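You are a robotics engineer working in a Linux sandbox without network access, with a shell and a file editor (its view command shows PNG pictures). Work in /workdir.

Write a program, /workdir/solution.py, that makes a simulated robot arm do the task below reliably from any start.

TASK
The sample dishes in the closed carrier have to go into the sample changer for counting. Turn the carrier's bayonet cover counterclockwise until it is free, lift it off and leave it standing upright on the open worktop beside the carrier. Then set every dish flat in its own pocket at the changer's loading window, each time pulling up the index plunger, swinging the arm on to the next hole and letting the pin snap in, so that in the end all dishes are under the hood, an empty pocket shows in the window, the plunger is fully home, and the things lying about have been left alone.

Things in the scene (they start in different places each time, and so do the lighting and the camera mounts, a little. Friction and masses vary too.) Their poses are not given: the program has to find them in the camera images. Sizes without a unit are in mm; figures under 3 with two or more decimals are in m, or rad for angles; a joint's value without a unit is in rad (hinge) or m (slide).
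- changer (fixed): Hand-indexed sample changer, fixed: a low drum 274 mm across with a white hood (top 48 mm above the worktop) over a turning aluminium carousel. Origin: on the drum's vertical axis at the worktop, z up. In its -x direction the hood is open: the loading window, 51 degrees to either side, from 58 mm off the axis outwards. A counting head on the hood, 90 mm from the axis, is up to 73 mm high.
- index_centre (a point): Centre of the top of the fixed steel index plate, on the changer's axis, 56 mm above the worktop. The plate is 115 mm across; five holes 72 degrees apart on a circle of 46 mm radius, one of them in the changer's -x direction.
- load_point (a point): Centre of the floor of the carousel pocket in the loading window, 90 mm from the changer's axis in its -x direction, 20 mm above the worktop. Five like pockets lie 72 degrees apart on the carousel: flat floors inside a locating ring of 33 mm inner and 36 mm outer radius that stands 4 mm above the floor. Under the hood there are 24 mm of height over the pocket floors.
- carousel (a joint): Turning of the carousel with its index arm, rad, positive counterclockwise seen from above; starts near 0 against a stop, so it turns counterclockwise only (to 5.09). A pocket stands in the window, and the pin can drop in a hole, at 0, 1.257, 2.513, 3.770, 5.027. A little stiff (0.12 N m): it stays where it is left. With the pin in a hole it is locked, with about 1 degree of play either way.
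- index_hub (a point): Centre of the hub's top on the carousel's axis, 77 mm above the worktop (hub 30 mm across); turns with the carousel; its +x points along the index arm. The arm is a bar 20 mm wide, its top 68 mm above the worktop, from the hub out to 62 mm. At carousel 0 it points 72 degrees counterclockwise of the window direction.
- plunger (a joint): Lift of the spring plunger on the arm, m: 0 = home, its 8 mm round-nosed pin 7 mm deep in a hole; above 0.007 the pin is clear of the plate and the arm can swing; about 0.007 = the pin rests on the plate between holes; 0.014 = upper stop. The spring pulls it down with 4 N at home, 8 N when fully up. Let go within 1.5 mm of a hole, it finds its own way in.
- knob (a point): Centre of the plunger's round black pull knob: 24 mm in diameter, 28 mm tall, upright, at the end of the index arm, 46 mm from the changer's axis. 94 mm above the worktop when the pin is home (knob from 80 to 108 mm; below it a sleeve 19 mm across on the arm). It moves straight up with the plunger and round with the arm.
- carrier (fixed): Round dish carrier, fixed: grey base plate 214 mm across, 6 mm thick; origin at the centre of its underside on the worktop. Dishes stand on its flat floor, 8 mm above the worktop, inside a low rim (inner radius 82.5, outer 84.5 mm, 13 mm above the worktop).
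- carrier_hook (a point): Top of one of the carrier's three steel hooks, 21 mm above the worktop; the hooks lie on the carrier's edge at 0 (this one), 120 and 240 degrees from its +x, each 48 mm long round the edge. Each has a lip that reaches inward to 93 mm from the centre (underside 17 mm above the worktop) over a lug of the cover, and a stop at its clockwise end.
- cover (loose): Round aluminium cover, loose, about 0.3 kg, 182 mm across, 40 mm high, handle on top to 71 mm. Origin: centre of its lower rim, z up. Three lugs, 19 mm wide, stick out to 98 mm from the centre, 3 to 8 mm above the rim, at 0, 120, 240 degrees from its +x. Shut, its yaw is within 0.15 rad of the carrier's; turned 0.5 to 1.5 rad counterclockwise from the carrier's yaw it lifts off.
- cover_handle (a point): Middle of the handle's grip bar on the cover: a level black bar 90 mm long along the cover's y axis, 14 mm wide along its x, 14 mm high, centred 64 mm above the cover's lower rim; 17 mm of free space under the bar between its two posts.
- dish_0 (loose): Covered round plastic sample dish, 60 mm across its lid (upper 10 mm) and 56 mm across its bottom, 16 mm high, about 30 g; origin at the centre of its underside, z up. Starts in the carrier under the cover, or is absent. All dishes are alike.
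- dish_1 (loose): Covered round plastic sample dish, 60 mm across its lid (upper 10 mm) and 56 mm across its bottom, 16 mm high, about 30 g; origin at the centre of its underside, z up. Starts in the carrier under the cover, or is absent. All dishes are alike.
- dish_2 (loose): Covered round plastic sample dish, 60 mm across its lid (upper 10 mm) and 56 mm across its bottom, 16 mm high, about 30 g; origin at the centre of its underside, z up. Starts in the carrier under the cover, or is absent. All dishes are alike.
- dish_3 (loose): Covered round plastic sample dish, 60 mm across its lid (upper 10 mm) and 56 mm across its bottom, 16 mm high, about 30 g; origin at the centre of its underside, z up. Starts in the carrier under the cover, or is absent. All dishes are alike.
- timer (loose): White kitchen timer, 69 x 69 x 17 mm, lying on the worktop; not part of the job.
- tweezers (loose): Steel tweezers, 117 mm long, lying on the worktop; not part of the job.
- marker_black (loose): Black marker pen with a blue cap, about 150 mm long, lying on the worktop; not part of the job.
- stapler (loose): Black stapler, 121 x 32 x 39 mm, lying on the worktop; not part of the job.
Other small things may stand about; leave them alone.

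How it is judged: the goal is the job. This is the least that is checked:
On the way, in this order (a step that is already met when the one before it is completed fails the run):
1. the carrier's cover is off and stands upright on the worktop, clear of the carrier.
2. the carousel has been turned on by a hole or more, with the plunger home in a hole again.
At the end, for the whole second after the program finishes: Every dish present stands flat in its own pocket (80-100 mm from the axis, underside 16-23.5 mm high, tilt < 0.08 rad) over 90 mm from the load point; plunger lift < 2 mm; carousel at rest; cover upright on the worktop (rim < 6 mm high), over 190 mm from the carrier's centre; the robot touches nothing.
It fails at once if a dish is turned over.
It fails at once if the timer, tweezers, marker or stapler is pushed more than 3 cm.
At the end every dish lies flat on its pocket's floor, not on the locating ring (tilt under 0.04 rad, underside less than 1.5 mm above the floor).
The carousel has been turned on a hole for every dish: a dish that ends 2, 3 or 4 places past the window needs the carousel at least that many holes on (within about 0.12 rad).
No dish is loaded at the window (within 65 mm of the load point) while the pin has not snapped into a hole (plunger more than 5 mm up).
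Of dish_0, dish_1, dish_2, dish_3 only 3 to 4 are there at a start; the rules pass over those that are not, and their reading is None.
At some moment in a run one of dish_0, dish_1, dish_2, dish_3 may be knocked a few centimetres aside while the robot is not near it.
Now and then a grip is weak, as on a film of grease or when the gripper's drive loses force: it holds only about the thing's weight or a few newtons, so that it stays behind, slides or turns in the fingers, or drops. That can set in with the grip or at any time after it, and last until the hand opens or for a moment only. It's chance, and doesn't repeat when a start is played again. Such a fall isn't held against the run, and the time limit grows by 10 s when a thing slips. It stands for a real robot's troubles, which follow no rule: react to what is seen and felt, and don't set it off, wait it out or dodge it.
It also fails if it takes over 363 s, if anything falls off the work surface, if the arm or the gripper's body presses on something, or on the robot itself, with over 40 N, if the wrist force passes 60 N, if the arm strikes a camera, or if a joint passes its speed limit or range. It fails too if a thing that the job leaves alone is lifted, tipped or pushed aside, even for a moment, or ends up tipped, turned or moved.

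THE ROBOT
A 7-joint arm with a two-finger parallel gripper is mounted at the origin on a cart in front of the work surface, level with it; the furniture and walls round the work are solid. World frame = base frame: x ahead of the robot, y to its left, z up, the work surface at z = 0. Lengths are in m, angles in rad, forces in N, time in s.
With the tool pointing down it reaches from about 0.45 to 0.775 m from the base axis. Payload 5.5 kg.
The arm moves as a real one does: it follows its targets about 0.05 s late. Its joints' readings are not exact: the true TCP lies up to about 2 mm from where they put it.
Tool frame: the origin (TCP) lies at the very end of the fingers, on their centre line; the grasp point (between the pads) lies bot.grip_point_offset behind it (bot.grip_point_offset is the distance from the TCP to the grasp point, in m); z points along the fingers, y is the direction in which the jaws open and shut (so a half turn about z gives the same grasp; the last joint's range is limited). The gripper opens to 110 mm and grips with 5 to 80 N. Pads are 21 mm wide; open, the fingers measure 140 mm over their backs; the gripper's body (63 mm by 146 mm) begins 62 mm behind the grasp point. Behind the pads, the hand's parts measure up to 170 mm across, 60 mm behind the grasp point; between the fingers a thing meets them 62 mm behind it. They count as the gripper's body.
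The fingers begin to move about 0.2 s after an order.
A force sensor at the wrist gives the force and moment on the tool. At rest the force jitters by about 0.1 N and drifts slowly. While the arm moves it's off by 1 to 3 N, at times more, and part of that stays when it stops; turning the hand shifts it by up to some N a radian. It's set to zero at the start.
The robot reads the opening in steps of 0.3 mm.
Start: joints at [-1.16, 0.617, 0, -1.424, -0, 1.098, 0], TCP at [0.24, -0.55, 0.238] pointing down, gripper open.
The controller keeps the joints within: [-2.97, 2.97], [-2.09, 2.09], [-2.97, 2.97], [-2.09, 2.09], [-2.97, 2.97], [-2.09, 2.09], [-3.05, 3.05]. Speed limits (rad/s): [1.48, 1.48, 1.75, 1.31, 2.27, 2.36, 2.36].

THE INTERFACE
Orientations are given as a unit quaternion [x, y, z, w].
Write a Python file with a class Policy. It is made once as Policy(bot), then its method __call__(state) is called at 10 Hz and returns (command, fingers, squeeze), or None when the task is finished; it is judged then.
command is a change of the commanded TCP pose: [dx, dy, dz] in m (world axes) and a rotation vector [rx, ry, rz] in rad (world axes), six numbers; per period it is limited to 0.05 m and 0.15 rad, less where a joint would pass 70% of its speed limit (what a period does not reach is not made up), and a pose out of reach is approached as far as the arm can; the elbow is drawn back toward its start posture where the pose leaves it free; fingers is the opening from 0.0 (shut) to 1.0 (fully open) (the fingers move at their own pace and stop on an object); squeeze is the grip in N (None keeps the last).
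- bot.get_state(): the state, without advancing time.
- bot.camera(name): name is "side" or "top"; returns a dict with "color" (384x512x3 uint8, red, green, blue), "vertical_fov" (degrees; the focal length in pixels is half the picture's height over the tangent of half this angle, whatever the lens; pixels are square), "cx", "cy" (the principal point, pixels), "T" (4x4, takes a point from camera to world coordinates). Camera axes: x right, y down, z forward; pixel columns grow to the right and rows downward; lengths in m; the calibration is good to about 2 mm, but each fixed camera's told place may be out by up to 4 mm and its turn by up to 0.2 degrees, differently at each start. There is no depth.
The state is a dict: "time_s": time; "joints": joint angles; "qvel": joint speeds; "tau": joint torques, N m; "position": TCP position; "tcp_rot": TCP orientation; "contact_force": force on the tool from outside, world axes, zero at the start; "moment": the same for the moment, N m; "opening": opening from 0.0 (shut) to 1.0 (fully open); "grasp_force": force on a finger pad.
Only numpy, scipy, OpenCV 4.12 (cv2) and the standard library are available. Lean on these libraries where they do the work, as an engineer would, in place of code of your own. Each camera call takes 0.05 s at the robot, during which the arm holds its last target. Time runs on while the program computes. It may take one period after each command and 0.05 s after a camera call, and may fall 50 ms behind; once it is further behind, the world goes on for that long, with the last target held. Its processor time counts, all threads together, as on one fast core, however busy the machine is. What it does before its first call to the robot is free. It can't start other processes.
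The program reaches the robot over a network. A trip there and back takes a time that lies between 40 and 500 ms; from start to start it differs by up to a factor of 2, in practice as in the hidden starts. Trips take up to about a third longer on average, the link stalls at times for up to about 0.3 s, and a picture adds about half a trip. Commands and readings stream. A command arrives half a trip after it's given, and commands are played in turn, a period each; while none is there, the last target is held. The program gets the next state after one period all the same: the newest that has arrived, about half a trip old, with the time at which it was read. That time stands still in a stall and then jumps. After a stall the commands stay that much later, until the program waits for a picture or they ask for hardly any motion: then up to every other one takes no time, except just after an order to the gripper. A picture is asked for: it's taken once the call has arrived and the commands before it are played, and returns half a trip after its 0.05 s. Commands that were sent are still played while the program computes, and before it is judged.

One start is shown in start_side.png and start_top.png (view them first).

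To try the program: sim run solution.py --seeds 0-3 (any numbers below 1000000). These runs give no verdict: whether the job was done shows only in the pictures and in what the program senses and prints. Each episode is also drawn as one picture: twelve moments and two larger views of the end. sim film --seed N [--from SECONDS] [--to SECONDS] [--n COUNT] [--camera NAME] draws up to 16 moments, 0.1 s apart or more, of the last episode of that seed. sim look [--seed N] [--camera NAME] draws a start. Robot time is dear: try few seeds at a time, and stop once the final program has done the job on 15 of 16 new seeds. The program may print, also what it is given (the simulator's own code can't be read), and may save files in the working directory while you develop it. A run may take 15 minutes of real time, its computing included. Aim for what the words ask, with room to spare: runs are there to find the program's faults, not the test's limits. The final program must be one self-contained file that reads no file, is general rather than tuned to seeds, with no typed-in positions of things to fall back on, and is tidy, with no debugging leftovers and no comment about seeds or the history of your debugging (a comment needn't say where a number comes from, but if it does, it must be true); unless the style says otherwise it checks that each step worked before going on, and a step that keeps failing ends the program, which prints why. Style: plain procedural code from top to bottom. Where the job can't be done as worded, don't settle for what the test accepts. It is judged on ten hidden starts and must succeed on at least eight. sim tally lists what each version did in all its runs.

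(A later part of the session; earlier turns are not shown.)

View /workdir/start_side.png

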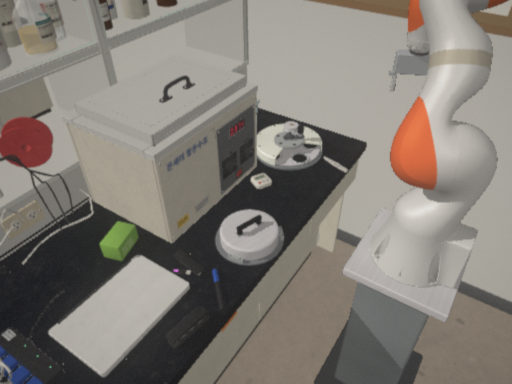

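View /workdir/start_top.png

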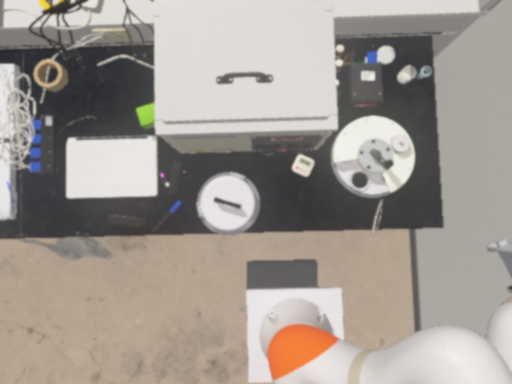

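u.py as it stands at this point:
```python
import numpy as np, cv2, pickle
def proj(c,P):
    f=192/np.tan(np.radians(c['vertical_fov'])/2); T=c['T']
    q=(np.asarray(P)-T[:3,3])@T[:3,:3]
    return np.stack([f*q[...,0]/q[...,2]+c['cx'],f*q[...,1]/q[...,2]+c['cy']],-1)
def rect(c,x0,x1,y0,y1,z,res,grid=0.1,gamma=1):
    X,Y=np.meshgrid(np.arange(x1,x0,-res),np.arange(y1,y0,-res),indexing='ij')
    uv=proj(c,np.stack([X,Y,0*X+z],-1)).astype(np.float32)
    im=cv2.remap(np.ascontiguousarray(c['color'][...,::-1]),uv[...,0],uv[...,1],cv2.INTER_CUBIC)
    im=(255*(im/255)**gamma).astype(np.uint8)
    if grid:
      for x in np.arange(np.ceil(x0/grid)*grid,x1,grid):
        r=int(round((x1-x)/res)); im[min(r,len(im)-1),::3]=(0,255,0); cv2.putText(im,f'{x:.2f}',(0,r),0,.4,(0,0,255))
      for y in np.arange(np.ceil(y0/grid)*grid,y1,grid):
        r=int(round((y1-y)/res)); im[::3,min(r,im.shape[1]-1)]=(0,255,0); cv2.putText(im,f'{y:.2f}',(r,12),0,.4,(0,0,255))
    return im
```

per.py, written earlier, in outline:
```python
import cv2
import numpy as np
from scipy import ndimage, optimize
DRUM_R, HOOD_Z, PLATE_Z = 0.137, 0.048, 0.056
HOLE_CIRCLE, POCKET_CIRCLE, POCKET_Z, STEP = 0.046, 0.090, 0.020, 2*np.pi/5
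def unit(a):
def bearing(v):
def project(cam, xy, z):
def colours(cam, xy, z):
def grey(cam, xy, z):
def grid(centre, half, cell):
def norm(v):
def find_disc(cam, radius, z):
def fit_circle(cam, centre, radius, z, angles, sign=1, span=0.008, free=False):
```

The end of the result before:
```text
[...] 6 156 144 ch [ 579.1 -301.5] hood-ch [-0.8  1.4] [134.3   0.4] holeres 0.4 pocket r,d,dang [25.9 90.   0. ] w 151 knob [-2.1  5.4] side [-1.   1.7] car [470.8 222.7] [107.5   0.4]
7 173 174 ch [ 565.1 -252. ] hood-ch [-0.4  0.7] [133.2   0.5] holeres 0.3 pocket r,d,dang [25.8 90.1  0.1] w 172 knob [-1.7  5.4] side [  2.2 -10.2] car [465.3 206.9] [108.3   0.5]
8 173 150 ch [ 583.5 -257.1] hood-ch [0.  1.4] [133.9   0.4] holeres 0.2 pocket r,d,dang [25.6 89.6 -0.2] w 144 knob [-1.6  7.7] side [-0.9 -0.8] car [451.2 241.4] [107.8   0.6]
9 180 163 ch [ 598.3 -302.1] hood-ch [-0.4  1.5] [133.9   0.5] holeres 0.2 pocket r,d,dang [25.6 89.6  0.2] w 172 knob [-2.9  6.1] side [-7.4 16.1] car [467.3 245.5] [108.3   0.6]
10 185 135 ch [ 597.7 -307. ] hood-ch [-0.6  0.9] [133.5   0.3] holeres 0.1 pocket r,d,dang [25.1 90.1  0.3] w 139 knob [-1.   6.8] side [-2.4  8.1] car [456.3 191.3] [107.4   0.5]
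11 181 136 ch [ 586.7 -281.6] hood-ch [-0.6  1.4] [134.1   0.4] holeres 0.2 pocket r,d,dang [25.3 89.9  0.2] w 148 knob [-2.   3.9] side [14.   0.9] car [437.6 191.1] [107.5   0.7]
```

```bash
cd /workdir; cat > t2.py <<'E'
from u import *
from per import *
np.set_printoptions(precision=1,suppress=True,linewidth=200)
A=np.linspace(0,2*np.pi,90,endpoint=False)
ims=[]
for k in range(12):
    d=pickle.load(open(f'd/cap{k}.pkl','rb')); c=d['top'][0]; s=d['side'][0]
    ca,sc2=find_disc(c,.107,.01);ca,cr,ce=fit_circle(c,ca,.107,.006,A,free=True)
    cell=.002
    xy=grid(ca,(.2,.42),cell); g=grey(c,xy,.008)
    e=cv2.Canny(np.clip(g,0,255).astype(np.uint8),30,45,L2gradient=True)>0
    front=np.median(xy[ndimage.gaussian_filter1d(g,2,0,order=1)[:90].argmin(0),0,0])
    e[xy[...,0]<front+.012]=0
    cl=ndimage.distance_transform_edt(~e)*cell
    out=[]
    for rmin,oh in((.45,.091),(.425,.075),(.415,.065),(.4,.055)):
        ok=(norm(xy)>rmin)&(xy[...,0]>front+oh)&(g<110)&(norm(xy-ca)<.33)
        i=np.unravel_index((cl*ok).argmax(),cl.shape); out.append((xy[i]*1e3,round(cl[i]*1e3)))
    print(k,round(front,3),out, np.percentile(g[cl>.03],[5,50]))
    im=np.dstack([g]*3).clip(0,255).astype(np.uint8); im[e]=(0,0,255); ims.append(im[::-1,::-1])
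cv2.imwrite('d/m.png',np.vstack([np.hstack(ims[i:i+3]) for i in (0,3,6,9)]))
E
python3 t2.py
```

View /workdir/d/m.png

```text
0 0.346 [(array([449.7,  36.5]), 100), (array([425.7,  26.5]), 113), (array([415.7,  20.5]), 119), (array([401.7,  14.5]), 129)] [ 35.3 133.5]
1 0.341 [(array([449.3,  30.5]), 76), (array([419.3, -71.5]), 96), (array([409.3, -69.5]), 105), (array([397.3, -63.5]), 116)] [ 37.9 157.8]
2 0.346 [(array([450.2,  11.2]), 76), (array([422.2, -74.8]), 92), (array([412.2, -70.8]), 101), (array([402.2, -68.8]), 110)] [ 35.3 148.2]
3 0.343 [(array([451.5,   7.9]), 88), (array([419.5, -72.1]), 106), (array([409.5, -68.1]), 116), (array([399.5, -24.1]), 127)] [ 36.  138.6]
4 0.342 [(array([451.8,  10.8]), 88), (array([417.8, -85.2]), 108), (array([407.8, -81.2]), 118), (array([397.8, -77.2]), 128)] [ 37.  142.3]
5 0.341 [(array([ 436.7, -108.7]), 96), (array([ 416.7, -102.7]), 114), (array([ 406.7, -100.7]), 122), (array([396.7, -98.7]), 130)] [ 37.3 140.9]
6 0.343 [(array([ 438.8, -105.3]), 96), (array([ 418.8, -101.3]), 112), (array([ 408.8, -101.3]), 121), (array([398.8, -99.3]), 129)] [ 51.1 102.2]
7 0.341 [(array([451.3,  12.9]), 84), (array([425.3,  -1.1]), 101), (array([415.3,  -5.1]), 109), (array([401.3, -13.1]), 120)] [ 36.3 140.9]
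8 0.345 [(array([449.2,  33.4]), 100), (array([425.2,  19.4]), 114), (array([415.2,  11.4]), 121), (array([401.2,   3.4]), 132)] [ 34.5 140.6]
9 0.349 [(array([449.3,  41.5]), 96), (array([425.3,  29.5]), 110), (array([415.3,  25.5]), 117), (array([405.3,  19.5]), 124)] [ 34.6 135.2]
10 0.344 [(array([ 436.3, -132.7]), 100), (array([ 420.3, -128.7]), 113), (array([ 410.3, -126.7]), 121), (array([ 400.3, -124.7]), 130)] [ 46.4 128.8]
11 0.338 [(array([ 435.6, -114.9]), 87), (array([ 413.6, -108.9]), 106), (array([ 403.6, -106.9]), 114), (array([ 393.6, -104.9]), 123)] [ 36.2 155.7]
```

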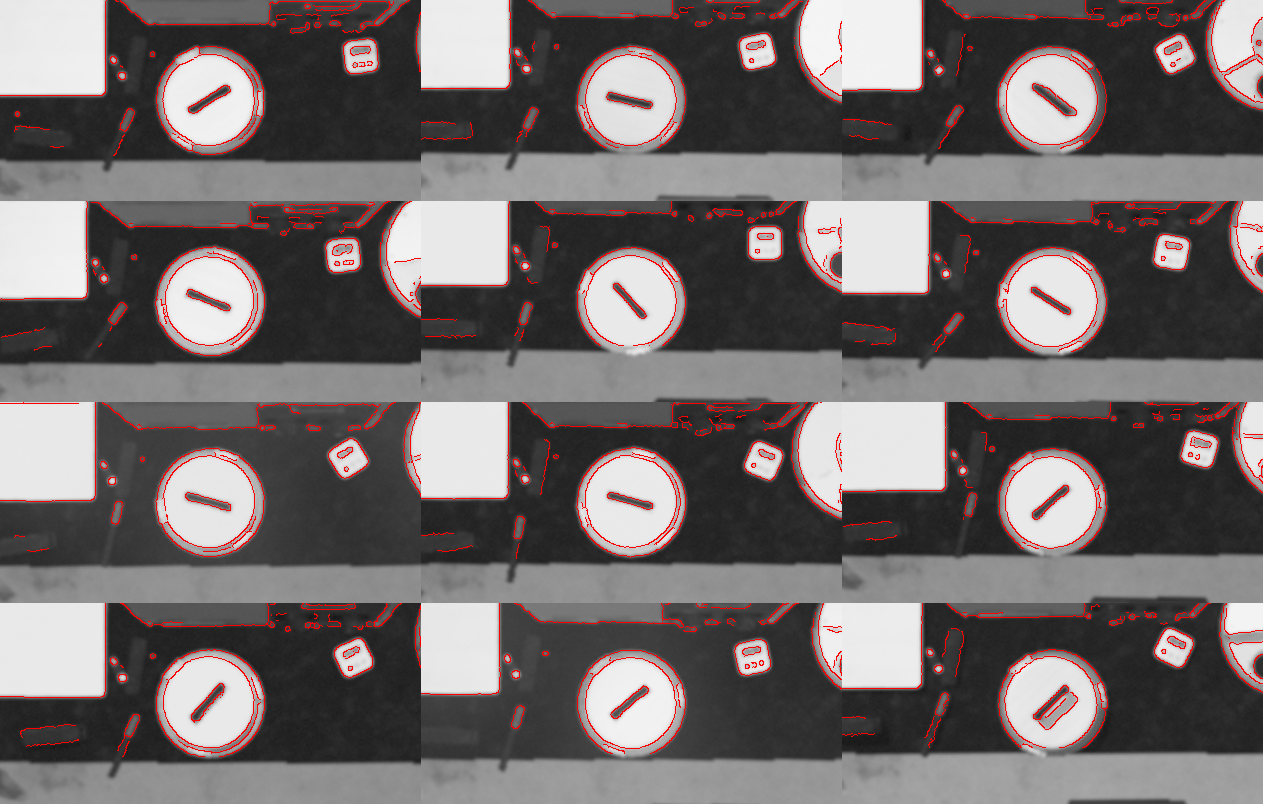

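```bash
cd /workdir; cat per.py > ex1.py; cat >> ex1.py <<'E'

from scipy.spatial.transform import Rotation as Rot
import pickle
np.set_printoptions(precision=2,suppress=True,linewidth=200)
A=np.linspace(0,2*np.pi,90,endpoint=False)
def tool(jaw,lean=0):
    return Rot.from_euler('z',jaw+np.pi/2)*Rot.from_euler('x',np.pi)*Rot.from_euler('y',lean)
class Arm: pass
def tick(a,p=None,R=None):
    c=np.zeros(6)
    if p is not None:
        c=np.r_[p-a.p,(R*a.R.inv()).as_rotvec()]; a.p,a.R=p,R
    a.s=yield c,a.open/.11,a.sq
    if a.log: show(a)
def show(a,t=''):
    s=a.s; print(t,'%.2f'%s['time_s'],s['position']*1e3,(s['position']-a.p)*1e3,'F',s['contact_force'],'M',s['moment'],'o %.1f g %.1f'%(s['opening']*110,s['grasp_force']))
def wait(a,n):
    for _ in range(n): yield from tick(a)
def move(a,p,jaw=None,v=.2,lean=None,w=.8):
    p=np.array(p);p0=a.p;j0=a.jaw;l0=a.lean
    jaw=j0 if jaw is None else jaw; lean=l0 if lean is None else lean
    n=int(max(norm(p-p0)/v,abs(jaw-j0)/w,np.sqrt(norm(p-p0)*5))*10)+1
    for i in range(1,n+1):
        u=(1-np.cos(np.pi*i/n))/2
        yield from tick(a,p0+u*(p-p0),tool(j0+u*(jaw-j0),l0+u*(lean-l0)))
    a.jaw=jaw;a.lean=lean
def near(j,ref): return ref+(j-ref+np.pi/2)%np.pi-np.pi/2
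def snap(a,n):
    pickle.dump({k:[a.bot.camera(k)] for k in ('top','side')},open(f'd/{n}.pkl','wb'))
def job(a):
    c=a.bot.camera('top')
    ch,sc=find_disc(c,.137,.04); ca,sc2=find_disc(c,.107,.01)
    ring=ch+unit(A)[:,None]*np.linspace(.075,.105,7)[None,:,None]
    w=A[ndimage.uniform_filter1d(grey(c,ring,.02).mean(1),5,mode='wrap').argmin()]
    p,pr,pe=fit_circle(c,ch+.09*unit(w),.025,.02,A,-1,free=True)
    aa=np.array([x for x in A if np.cos(x-w)<.5 and np.cos(x-bearing(ch-c['T'][:2,3]))>-.1])
    h,hr,he=fit_circle(c,ch,.1335,.048,aa,span=.012);w=bearing(p-h)
    holes=np.array([dark_spot(c,dark_spot(c,h+.046*unit(w+i*STEP),.009,.056),.007,.056) for i in (0,2,3,4)])
    f=optimize.least_squares(lambda x:(x[:2]+.046*unit(x[2]+STEP*np.array([0,2,3,4]))-holes).ravel()*1000,[*h,w]).x
    ch,w=f[:2],f[2]
    kn=ch+.046*unit(w+STEP); print('knob',kn*1e3,w)
    ca=fit_circle(c,ca,.107,.006,A,free=True)[0]
    xy=grid(ca,.065,.001);g=grey(c,xy,.068);m=(g<(g.min()+np.median(g))/2)&(norm(xy-ca)<.065)
    hc=xy[m].mean(0);hd=bearing(np.linalg.eigh(np.cov(xy[m].T))[1][:,1]);print('handle',hc*1e3,ca*1e3,hd)
    j=near(w+STEP+np.pi/2,1.0)
    a.open=.06
    yield from move(a,[*kn,.16],j)
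    yield from wait(a,8);show(a,'above')
    k=kn.copy()
    for jj in (j,near(j+np.pi/2,j-.01)):
        a.open=.06
        yield from wait(a,5)
        yield from move(a,[*k,.086],jj,v=.08)
        yield from wait(a,8);show(a,'down')
        a.open=0;a.sq=8;a.log=1
        yield from wait(a,12)
        a.log=0
        for it in range(4):
            F=a.s['contact_force'][:2]@unit(jj)
            k=k+unit(jj)*np.sign(F)*max(.0007,(a.s['opening']*.11-.024)/2)
            yield from move(a,[*k,.086]);yield from wait(a,7);show(a,'adj')
    print('offset',(k-kn)*1e3)
    a.sq=30;yield from wait(a,7);show(a,'sq')
    for d in np.eye(3):
        for sg in (1,0):
            yield from move(a,np.r_[k,.086]+d*sg*.001);yield from wait(a,7);show(a,'stiff')
    a.open=.06;yield from wait(a,6)
    yield from move(a,[*k,.16])
    hc=hc+k-kn
    j=near(hd+np.pi/2,np.pi)
    yield from move(a,[.48,-.1,.16],(j+a.jaw)/2)
    yield from move(a,[*hc,.14],j)
    yield from move(a,[*hc,.008+.064-.0125],v=.08);yield from wait(a,8);show(a,'handle')
    a.open=0;a.sq=10
    yield from wait(a,12);show(a,'closed');a.sq=40
    yield from wait(a,6);show(a,'closed');a.log=1
    yield from move(a,a.p,j+1.0,w=.4);yield from wait(a,5)
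    yield from move(a,a.p+[0,0,.045],v=.03);yield from wait(a,5);a.log=0
    yield from move(a,[.435,0.025,a.p[2]],v=.1);yield from wait(a,5);show(a,'over');print(a.s['joints']);a.log=1
    yield from move(a,[.435,0.025,.064-.0125+.004],v=.05);
    yield from move(a,[.435,0.025,.064-.0125-.0005],v=.005);yield from wait(a,5);a.log=0;print(a.s['joints'])
    a.open=.06;yield from wait(a,8)
    yield from move(a,a.p+[0,0,.1])
    yield from move(a,[*(ch+[-.03,-.08]),.22],1.0);yield from wait(a,3)
    snap(a,'open%d'%(ca[1]*1e3))
class Policy:
    def __init__(s,bot): s.bot=bot;s.g=None
    def __call__(s,st):
        try:
            if s.g is None:
                a=Arm();a.bot=s.bot;a.s=st;a.p=st['position'];a.R=Rot.from_quat(st['tcp_rot']);a.jaw=bearing(a.R.apply([0,1,0]));a.lean=0;a.open=.11;a.sq=10;a.log=0
                print(a.jaw,(tool(a.jaw)*a.R.inv()).magnitude())
                s.g=job(a);return next(s.g)
            return s.g.send(st)
        except StopIteration: return None
E
sim run ex1.py --seeds 0; ls pics d
```

```text
seed 0: ran (51.36 s)
  peaks (forces smoothed over 0.04 s; joint_speed as a share of its limit): {'wrist_N': 19.97, 'joint_speed': 0.46}
  printed:
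    0.41078535457389387 0.0016221119618344204
    knob [ 541.83 -323.74] 2.3045704674691487
    handle [467.53 242.09] [467.73 244.54] 2.1209041358075114
    above 3.03 [ 541.82 -323.74  159.99] [-0.01  0.   -0.01] F [-1.35 -1.11 -0.21] M [-0.03  0.04 -0.02] o 60.0 g 0.0
    down 5.33 [ 541.82 -323.74   85.99] [-0.01  0.   -0.01] F [-1.45 -0.97  0.16] M [-0.03  0.05 -0.02] o 60.0 g 0.0
     5.43 [ 541.81 -323.74   85.99] [-0.02  0.   -0.01] F [-1.41 -0.78 -0.12] M [-0.03  0.04 -0.02] o 60.0 g 0.0
     5.53 [ 541.83 -323.73   85.99] [-0.    0.01 -0.01] F [-1.4  -0.96 -0.13] M [-0.03  0.05 -0.02] o 60.0 g 0.0
     5.63 [ 541.82 -323.74   85.99] [-0.01  0.   -0.01] F [-1.46 -0.93  0.04] M [-0.02  0.04 -0.01] o 60.0 g 0.0
     5.72 [ 541.82 -323.75   86.  ] [-0.01 -0.   -0.  ] F [-1.42 -0.93  0.11] M [-0.02  0.04 -0.01] o 60.0 g 0.0
     5.83 [ 541.82 -323.74   85.99] [-0.01  0.01 -0.01] F [-1.41 -0.89 -0.07] M [-0.03  0.05 -0.02] o 34.3 g 0.0
     5.93 [ 541.53 -323.31   85.9 ] [-0.3   0.43 -0.1 ] F [-5.81  5.35  3.53] M [1.17 0.95 0.02] o 23.7 g 8.0
     6.03 [ 541.52 -323.31   85.91] [-0.31  0.44 -0.09] F [-5.78  4.63  3.42] M [1.08 0.93 0.03] o 23.7 g 8.0
     6.12 [ 541.51 -323.31   85.9 ] [-0.32  0.43 -0.1 ] F [-5.84  4.59  3.41] M [1.07 0.93 0.03] o 23.7 g 8.0
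     6.23 [ 541.51 -323.3    85.89] [-0.32  0.45 -0.11] F [-5.89  4.57  3.39] M [1.07 0.93 0.03] o 23.7 g 8.0
     6.33 [ 541.51 -323.31   85.9 ] [-0.32  0.43 -0.1 ] F [-5.77  4.5   3.21] M [1.05 0.93 0.03] o 23.7 g 8.0
     6.43 [ 541.51 -323.31   85.91] [-0.32  0.43 -0.09] F [-5.89  4.48  3.28] M [1.05 0.93 0.04] o 23.7 g 8.0
     6.53 [ 541.51 -323.32   85.9 ] [-0.32  0.42 -0.1 ] F [-5.82  4.44  3.25] M [1.04 0.92 0.03] o 23.7 g 8.0
    adj 7.33 [ 541.38 -323.06   85.93] [-0.17  0.05 -0.07] F [-3.11 -0.46 -0.43] M [0.06 0.37 0.01] o 23.7 g 8.0
    adj 8.12 [ 541.2  -322.73   85.95] [-0.05 -0.26 -0.05] F [-0.84 -4.34 -2.95] M [-0.68 -0.05 -0.07] o 23.7 g 8.0
    adj 8.93 [ 541.32 -322.97   85.9 ] [-0.23  0.14 -0.1 ] F [-3.88  0.61  0.13] M [ 0.28  0.53 -0.06] o 23.7 g 8.0
    adj 9.72 [ 541.19 -322.72   85.94] [-0.07 -0.26 -0.06] F [-0.94 -4.46 -3.2 ] M [-0.7  -0.04 -0.08] o 23.7 g 8.0
    down 13.03 [ 541.26 -322.46   86.01] [0.   0.   0.01] F [0.08 0.07 0.06] M [ 0. -0.  0.] o 60.0 g 0.0
     13.13 [ 541.25 -322.46   86.  ] [-0.01  0.01 -0.  ] F [0.01 0.12 0.19] M [ 0.01 -0.   -0.  ] o 60.0 g 0.0
     13.23 [ 541.25 -322.46   85.99] [-0.01  0.   -0.01] F [ 0.12  0.1  -0.01] M [ 0.01 -0.   -0.01] o 60.0 g 0.0
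     13.33 [ 541.24 -322.47   85.99] [-0.02 -0.   -0.01] F [ 0.01  0.07 -0.08] M [ 0. -0.  0.] o 60.0 g 0.0
     13.43 [ 541.25 -322.45   86.  ] [-0.01  0.01 -0.  ] F [-0.09  0.12  0.08] M [ 0.01 -0.    0.  ] o 60.0 g 0.0
     13.53 [ 541.25 -322.45   86.  ] [-0.01  0.02 -0.  ] F [ 0.11  0.09 -0.03] M [ 0.01 -0.01  0.  ] o 34.3 g 0.0
     13.63 [ 540.94 -322.63   86.  ] [-0.32 -0.16 -0.  ] F [-4.43 -1.09  2.49] M [-0.21  0.83  0.01] o 23.7 g 8.0
     13.73 [ 540.94 -322.61   85.99] [-0.32 -0.14 -0.01] F [-4.35 -1.19  2.69] M [-0.22  0.83  0.01] o 23.7 g 8.0
     13.83 [ 540.94 -322.62   86.  ] [-0.32 -0.16 -0.  ] F [-4.62 -1.21  2.77] M [-0.2   0.82  0.01] o 23.7 g 8.0
     13.93 [ 540.94 -322.61   85.99] [-0.32 -0.14 -0.01] F [-4.37 -1.22  3.  ] M [-0.19  0.83  0.02] o 23.7 g 8.0
     14.03 [ 540.95 -322.6    86.  ] [-0.31 -0.14  0.  ] F [-4.49 -0.94  3.07] M [-0.17  0.83  0.01] o 23.7 g 8.0
     14.13 [ 540.96 -322.59   86.01] [-0.29 -0.12  0.01] F [-4.33 -0.94  3.05] M [-0.16  0.83  0.02] o 23.7 g 8.0
     14.23 [ 540.96 -322.59   86.01] [-0.3  -0.12  0.01] F [-4.41 -0.98  3.35] M [-0.14  0.81  0.02] o 23.7 g 8.0
    adj 15.03 [ 540.75 -322.65   86.07] [0.13 0.1  0.07] F [0.89 1.27 1.8 ] M [ 0.3  -0.23  0.01] o 23.7 g 8.0
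    adj 15.83 [ 541.   -322.54   86.06] [-0.26 -0.07  0.06] F [-4.44 -0.06  4.56] M [-0.    0.82  0.02] o 23.7 g 8.0
    adj 16.63 [ 540.78 -322.62   86.11] [0.16 0.13 0.11] F [0.81 1.79 2.68] M [ 0.41 -0.22  0.01] o 23.7 g 8.0
    adj 17.43 [ 541.01 -322.53   86.08] [-0.25 -0.07  0.08] F [-4.55  0.35  5.32] M [0.11 0.83 0.01] o 23.7 g 8.0
    offset [-0.57  1.28]
    sq 18.13 [ 541.05 -322.51   86.11] [-0.21 -0.05  0.11] F [-4.53  0.65  5.99] M [0.15 0.77 0.04] o 23.4 g 30.0
    stiff 18.93 [ 541.41 -322.53   86.05] [-0.85 -0.06  0.05] F [-13.49   1.2   11.5 ] M [0.26 2.53 0.08] o 23.4 g 30.0
    stiff 19.73 [ 541.08 -322.52   86.12] [-0.18 -0.06  0.12] F [-4.14  0.28  5.94] M [0.09 0.72 0.09] o 23.4 g 30.0
    stiff 20.53 [ 540.99 -322.03   86.13] [-0.27 -0.57  0.13] F [-4.33 -5.61  4.01] M [-1.07  0.79 -0.06] o 23.4 g 30.0
    stiff 21.33 [ 541.04 -322.46   86.12] [-0.22  0.    0.12] F [-4.71  1.28  6.68] M [0.28 0.86 0.03] o 23.4 g 30.0
    stiff 22.13 [ 540.96 -322.42   86.76] [-0.3   0.04 -0.24] F [-2.11 -0.43 -4.61] M [-0.04  0.28  0.03] o 23.4 g 30.0
    stiff 22.93 [ 541.03 -322.54   86.13] [-0.23 -0.08  0.13] F [-4.93  0.71  6.58] M [0.14 0.86 0.02] o 23.4 g 30.0
    handle 30.33 [466.94 243.37  59.49] [-0.01  0.01 -0.01] F [-0.41 -2.22  0.3 ] M [-0.07  0.01 -0.03] o 60.0 g 0.0
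    closed 31.53 [465.95 242.78  59.36] [-1.01 -0.59 -0.14] F [-13.63  -9.37  11.78] M [-1.46  2.62 -0.03] o 13.9 g 10.0
    closed 32.13 [466.36 242.97  59.3 ] [-0.6 -0.4 -0.2] F [-6.38 -6.06  1.15] M [-0.84  1.24 -0.17] o 13.9 g 23.3
     32.23 [466.37 242.98  59.31] [-0.59 -0.39 -0.19] F [-6.22 -6.03  0.96] M [-0.85  1.23 -0.17] o 13.9 g 23.3
     32.33 [466.36 242.96  59.3 ] [-0.59 -0.4  -0.2 ] F [-6.24 -6.1   1.03] M [-0.85  1.22 -0.17] o 13.9 g 23.3
     32.43 [466.37 242.96  59.31] [-0.58 -0.4  -0.19] F [-6.12 -6.17  0.81] M [-0.86  1.21 -0.17] o 13.9 g 23.3
     32.53 [466.36 242.98  59.3 ] [-0.59 -0.39 -0.2 ] F [-6.02 -6.18  0.7 ] M [-0.86  1.2  -0.18] o 13.9 g 23.3
     32.63 [466.37 242.95  59.3 ] [-0.58 -0.41 -0.2 ] F [-5.86 -6.67  0.97] M [-0.92  1.18 -0.23] o 13.9 g 23.3
     32.73 [466.37 242.92  59.31] [-0.58 -0.44 -0.19] F [-6.24 -7.37  1.6 ] M [-1.09  1.2  -0.29] o 13.9 g 23.3
     32.83 [466.37 242.84  59.3 ] [-0.58 -0.53 -0.2 ] F [-6.5  -7.65  1.55] M [-1.1   1.26 -0.28] o 13.9 g 23.3
     32.93 [466.31 242.87  59.29] [-0.64 -0.5  -0.21] F [-6.8  -7.51  1.4 ] M [-1.04  1.33 -0.36] o 13.9 g 23.3
     33.03 [466.32 242.93  59.3 ] [-0.64 -0.44 -0.2 ] F [-6.96 -6.38  1.07] M [-0.88  1.31 -0.42] o 14.2 g 23.3
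     33.12 [466.32 242.95  59.29] [-0.63 -0.41 -0.21] F [-6.47 -5.64  0.56] M [-0.83  1.26 -0.46] o 14.8 g 23.3
     33.23 [466.35 242.96  59.29] [-0.6  -0.4  -0.21] F [-5.81 -5.91  0.68] M [-0.81  1.22 -0.51] o 15.4 g 23.3
     33.33 [466.37 242.97  59.29] [-0.59 -0.4  -0.21] F [-5.94 -5.95  0.69] M [-0.79  1.19 -0.53] o 16.3 g 23.4
     33.43 [466.38 242.97  59.29] [-0.58 -0.39 -0.21] F [-6.03 -5.9   1.01] M [-0.78  1.16 -0.57] o 17.4 g 23.4
     33.52 [466.38 242.97  59.29] [-0.57 -0.4  -0.21] F [-6.21 -5.74  0.82] M [-0.76  1.14 -0.6 ] o 18.6 g 23.4
     33.63 [466.4  242.97  59.3 ] [-0.55 -0.39 -0.2 ] F [-5.08 -5.55  0.29] M [-0.74  1.13 -0.63] o 20.1 g 23.4
     33.73 [466.43 242.98  59.31] [-0.53 -0.38 -0.19] F [-5.56 -5.46  0.2 ] M [-0.74  1.09 -0.66] o 21.6 g 23.5
     33.83 [466.41 242.98  59.3 ] [-0.54 -0.38 -0.2 ] F [-4.54 -5.82  0.95] M [-0.72  1.07 -0.7 ] o 23.1 g 23.5
     33.93 [466.44 242.98  59.3 ] [-0.52 -0.39 -0.2 ] F [-4.93 -5.74  0.48] M [-0.72  1.06 -0.74] o 25.1 g 23.5
     34.03 [466.44 242.98  59.3 ] [-0.52 -0.38 -0.2 ] F [-5.12 -5.69  0.9 ] M [-0.7   1.04 -0.8 ] o 27.2 g 23.5
     34.13 [466.45 242.98  59.31] [-0.5  -0.38 -0.19] F [-5.07 -5.63  0.29] M [-0.69  1.02 -0.83] o 29.6 g 23.6
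     34.23 [466.47 242.97  59.31] [-0.48 -0.39 -0.19] F [-4.69 -5.54  0.1 ] M [-0.7   0.99 -0.89] o 31.9 g 23.6
     34.33 [466.47 242.97  59.31] [-0.48 -0.4  -0.19] F [-4.56 -4.99 -0.19] M [-0.68  1.   -0.95] o 34.3 g 23.6
     34.43 [466.48 242.97  59.31] [-0.48 -0.39 -0.19] F [-4.97 -5.    0.11] M [-0.68  0.97 -1.  ] o 37.0 g 23.6
     34.53 [466.5  242.96  59.31] [-0.46 -0.4  -0.19] F [-4.92 -4.75  0.18] M [-0.67  0.97 -1.06] o 39.6 g 23.6
     34.63 [466.5  242.97  59.31] [-0.46 -0.39 -0.19] F [-4.59 -4.83  0.17] M [-0.66  0.96 -1.11] o 42.0 g 23.6
     34.73 [466.51 242.96  59.32] [-0.44 -0.4  -0.18] F [-4.23 -5.    0.44] M [-0.65  0.96 -1.17] o 44.3 g 23.6
     34.83 [466.44 243.06  59.31] [-0.51 -0.31 -0.19] F [-5.99 -1.9   0.46] M [-0.17  1.36 -1.26] o 46.4 g 24.4
     34.93 [466.31 243.18  59.3 ] [-0.64 -0.19 -0.2 ] F [-6.96 -1.44  0.06] M [-0.07  1.55 -1.26] o 48.2 g 23.7
     35.03 [466.41 243.03  59.3 ] [-0.55 -0.34 -0.2 ] F [-4.34 -4.91 -0.01] M [-0.74  1.05 -1.28] o 49.4 g 23.7
     35.12 [466.48 242.95  59.32] [-0.48 -0.42 -0.18] F [-4.2  -5.2   0.23] M [-0.76  1.05 -1.27] o 49.7 g 23.3
     35.23 [466.47 242.94  59.31] [-0.48 -0.43 -0.19] F [-4.2  -5.05  0.06] M [-0.76  1.03 -1.28] o 50.0 g 23.3
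     35.33 [466.48 242.93  59.31] [-0.47 -0.44 -0.62] F [-4.33 -5.07 -0.17] M [-0.78  1.01 -1.27] o 50.0 g 23.3
     35.43 [466.48 242.93  59.3 ] [-0.47 -0.44 -1.91] F [-3.94 -5.16 -0.23] M [-0.78  0.99 -1.28] o 50.0 g 23.3
     35.53 [466.48 242.92  59.3 ] [-0.47 -0.44 -3.99] F [-4.03 -5.33 -0.49] M [-0.79  0.97 -1.27] o 50.0 g 23.3
     35.63 [466.49 242.92  59.3 ] [-0.47 -0.44 -6.79] F [-3.93 -5.38 -0.61] M [-0.8   0.96 -1.27] o 50.0 g 23.3
     35.73 [466.47 242.93  59.54] [-0.48 -0.43 -9.96] F [-3.74 -4.96 -1.47] M [-0.75  0.92 -1.26] o 50.0 g 23.2
     35.83 [466.45 242.92  60.35] [ -0.5   -0.45 -13.04] F [-3.89 -4.73 -1.86] M [-0.73  0.93 -1.27] o 50.0 g 23.3
     35.93 [466.47 242.94  62.23] [ -0.49  -0.43 -15.38] F [-3.91 -4.76 -1.54] M [-0.68  0.88 -1.27] o 50.0 g 23.3
     36.02 [466.5  242.96  64.53] [ -0.46  -0.4  -17.47] F [-3.45 -5.01 -1.26] M [-0.64  0.8  -1.27] o 49.7 g 23.3
     36.13 [466.53 242.98  67.95] [ -0.42  -0.39 -18.44] F [-3.59 -4.62 -1.54] M [-0.6   0.75 -1.26] o 49.4 g 23.3
     36.23 [466.58 243.02  71.68] [ -0.38  -0.35 -18.93] F [-3.27 -4.39 -2.15] M [-0.56  0.68 -1.25] o 49.1 g 23.3
     36.33 [466.62 243.04  75.79] [ -0.33  -0.33 -18.72] F [-2.52 -4.25 -1.37] M [-0.51  0.6  -1.22] o 47.6 g 23.2
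     36.42 [466.95 243.33  79.88] [ -0.01  -0.03 -18.03] F [ 0.34 -1.4   0.09] M [-0.04 -0.03 -0.  ] o 16.9 g 0.0
     36.53 [466.95 243.36  84.66] [ -0.    -0.   -16.04] F [ 1.61 -2.08 -0.11] M [-0.05 -0.02 -0.01] o 1.8 g 0.0
     36.62 [466.96 243.38  88.61] [  0.     0.01 -14.18] F [ 0.51 -1.72 -0.4 ] M [-0.05 -0.02 -0.01] o 0.6 g 0.0
     36.73 [466.96 243.38  92.66] [  0.     0.01 -11.41] F [ 0.83 -1.81 -0.3 ] M [-0.06 -0.02 -0.01] o 0.6 g 0.0
     36.83 [466.95 243.38  96.59] [-0.01  0.01 -7.91] F [ 0.66 -1.86  0.18] M [-0.05 -0.02 -0.01] o 0.6 g 0.0
     36.93 [466.96 243.38  99.63] [ 0.    0.02 -4.87] F [ 0.85 -1.09 -0.36] M [-0.05 -0.02 -0.01] o 0.6 g 0.0
     37.03 [466.96 243.37 101.99] [ 0.    0.01 -2.51] F [ 0.97 -2.11 -0.23] M [-0.05 -0.02 -0.02] o 0.6 g 0.0
     37.13 [466.96 243.38 103.59] [ 0.01  0.02 -0.91] F [ 0.69 -1.95 -0.12] M [-0.05 -0.02 -0.01] o 0.6 g 0.0
     37.23 [466.97 243.38 104.36] [ 0.02  0.02 -0.14] F [ 0.7  -1.74  0.11] M [-0.05 -0.02 -0.02] o 0.6 g 0.0
     37.33 [466.96 243.38 104.52] [0.01 0.02 0.02] F [ 0.69 -1.77  0.02] M [-0.05 -0.02 -0.02] o 0.6 g 0.0
    over 40.13 [434.99  24.96 104.5 ] [-0.01 -0.04 -0.  ] F [ 0.74 -1.6  -0.17] M [-0.05 -0.03 -0.01] o 0.6 g 0.0
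    [-0.02  0.54  0.09 -2.02 -0.08  0.59 -2.99]
     40.23 [434.98  25.   104.49] [-0.02 -0.    1.19] F [ 0.59 -1.55 -0.1 ] M [-0.05 -0.02 -0.01] o 0.6 g 0.0
     40.33 [434.99  25.   104.5 ] [-0.01  0.    4.67] F [ 0.84 -1.71 -0.14] M [-0.05 -0.03 -0.01] o 0.6 g 0.0
     40.43 [435.02  25.02 103.79] [0.02 0.02 9.39] F [ 0.7  -1.63  0.03] M [-0.05 -0.02 -0.01] o 0.6 g 0.0
     40.53 [435.05  25.   101.24] [ 0.05  0.   13.67] F [ 1.18 -1.76  0.56] M [-0.05 -0.02 -0.  ] o 0.6 g 0.0
     40.63 [435.06  25.    96.58] [ 0.06  0.   16.58] F [ 0.62 -1.96  0.46] M [-0.05 -0.02 -0.02] o 0.6 g 0.0
     40.73 [435.03  25.01  90.25] [ 0.03  0.01 17.82] F [ 0.7  -2.06  0.52] M [-0.05 -0.02 -0.01] o 0.6 g 0.0
     40.83 [435.03  25.01  83.61] [ 0.03  0.01 18.01] F [ 0.46 -1.62  0.23] M [-0.06 -0.03 -0.01] o 0.6 g 0.0
     40.92 [435.02  25.    76.03] [ 0.02 -0.   15.85] F [ 0.81 -1.73 -0.3 ] M [-0.05 -0.02 -0.01] o 0.6 g 0.0
     41.03 [434.98  25.    68.25] [-0.02 -0.   11.55] F [ 0.53 -1.6   0.04] M [-0.05 -0.02 -0.01] o 0.6 g 0.0
     41.13 [434.98  25.    62.28] [-0.02  0.    6.78] F [ 0.28 -1.49  0.25] M [-0.04 -0.02 -0.02] o 0.6 g 0.0
     41.23 [434.94  25.    58.  ] [-0.06  0.    2.61] F [ 0.65 -1.94  0.16] M [-0.05 -0.03 -0.01] o 0.6 g 0.0
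     41.33 [434.92  25.    55.89] [-0.08 -0.    0.82] F [ 0.74 -1.6   0.11] M [-0.06 -0.03 -0.01] o 0.6 g 0.0
     41.42 [434.96  25.02  55.39] [-0.04  0.02  0.82] F [ 0.93 -1.62  0.06] M [-0.05 -0.02 -0.01] o 0.6 g 0.0
     41.53 [435.    25.03  55.19] [-0.    0.03  1.24] F [ 0.74 -1.81  0.18] M [-0.05 -0.03 -0.01] o 0.6 g 0.0
     41.63 [434.99  25.01  54.76] [-0.01  0.01  1.51] F [ 0.68 -1.53 -0.01] M [-0.05 -0.03 -0.01] o 0.6 g 0.0
     41.73 [435.    24.99  54.19] [ 0.   -0.01  1.64] F [ 0.61 -1.62  0.15] M [-0.05 -0.01 -0.01] o 0.6 g 0.0
     41.83 [435.    24.98  53.52] [-0.   -0.02  1.59] F [ 0.57 -1.85  0.12] M [-0.05 -0.02 -0.01] o 0.6 g 0.0
     41.93 [435.    25.01  52.89] [0.   0.01 1.46] F [ 0.79 -1.81  0.24] M [-0.05 -0.02 -0.01] o 0.6 g 0.0
     42.03 [435.    25.    52.22] [-0.    0.    1.11] F [ 0.74 -1.84  0.02] M [-0.06 -0.03 -0.01] o 0.6 g 0.0
     42.12 [434.99  25.    51.7 ] [-0.01  0.    0.7 ] F [ 0.81 -1.83  0.19] M [-0.05 -0.02 -0.01] o 0.6 g 0.0
     42.23 [434.99  25.01  51.25] [-0.01  0.01  0.25] F [ 0.84 -1.69  0.38] M [-0.05 -0.03 -0.01] o 0.6 g 0.0
     42.33 [434.98  25.03  51.04] [-0.02  0.03  0.04] F [ 0.63 -1.92 -0.01] M [-0.05 -0.02 -0.01] o 0.6 g 0.0
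     42.43 [434.99  25.    50.99] [-0.01  0.   -0.01] F [ 0.8  -1.79  0.11] M [-0.06 -0.02 -0.01] o 0.6 g 0.0
     42.53 [434.99  25.01  51.  ] [-0.01  0.01 -0.  ] F [ 0.67 -1.73  0.04] M [-0.06 -0.02 -0.01] o 0.6 g 0.0
     42.63 [435.    25.01  51.  ] [-0.    0.01  0.  ] F [ 0.65 -1.84  0.08] M [-0.05 -0.02 -0.01] o 0.6 g 0.0
    [-0.    0.66  0.07 -2.02 -0.1   0.47 -2.98]
seed 0 drawn, picture: /workdir/pics/film_13_0.png
1 run
d:
cap0.pkl
cap1.pkl
cap10.pkl
cap11.pkl
cap2.pkl
cap3.pkl
cap4.pkl
cap5.pkl
cap6.pkl
cap7.pkl
cap8.pkl
cap9.pkl
m.png
m2.png
open244.pkl

pics:
film_13_0.png
look_1.png
look_2.png
look_3.png
look_4.png
look_5.png
look_6.png
look_7.png
```

View /workdir/pics/film_13_0.png

```bash
cd /workdir; python3 -c "
from u import *
a=[np.hstack([rect(pickle.load(open(f'd/{k}.pkl','rb'))[n][0],.33,.62,.1,.39,.01,.0005,grid=0) for n in ('top','side')]) for k in ('cap0','open244')]
cv2.imwrite('d/m.png',np.vstack(a))"
```

View /workdir/d/m.png

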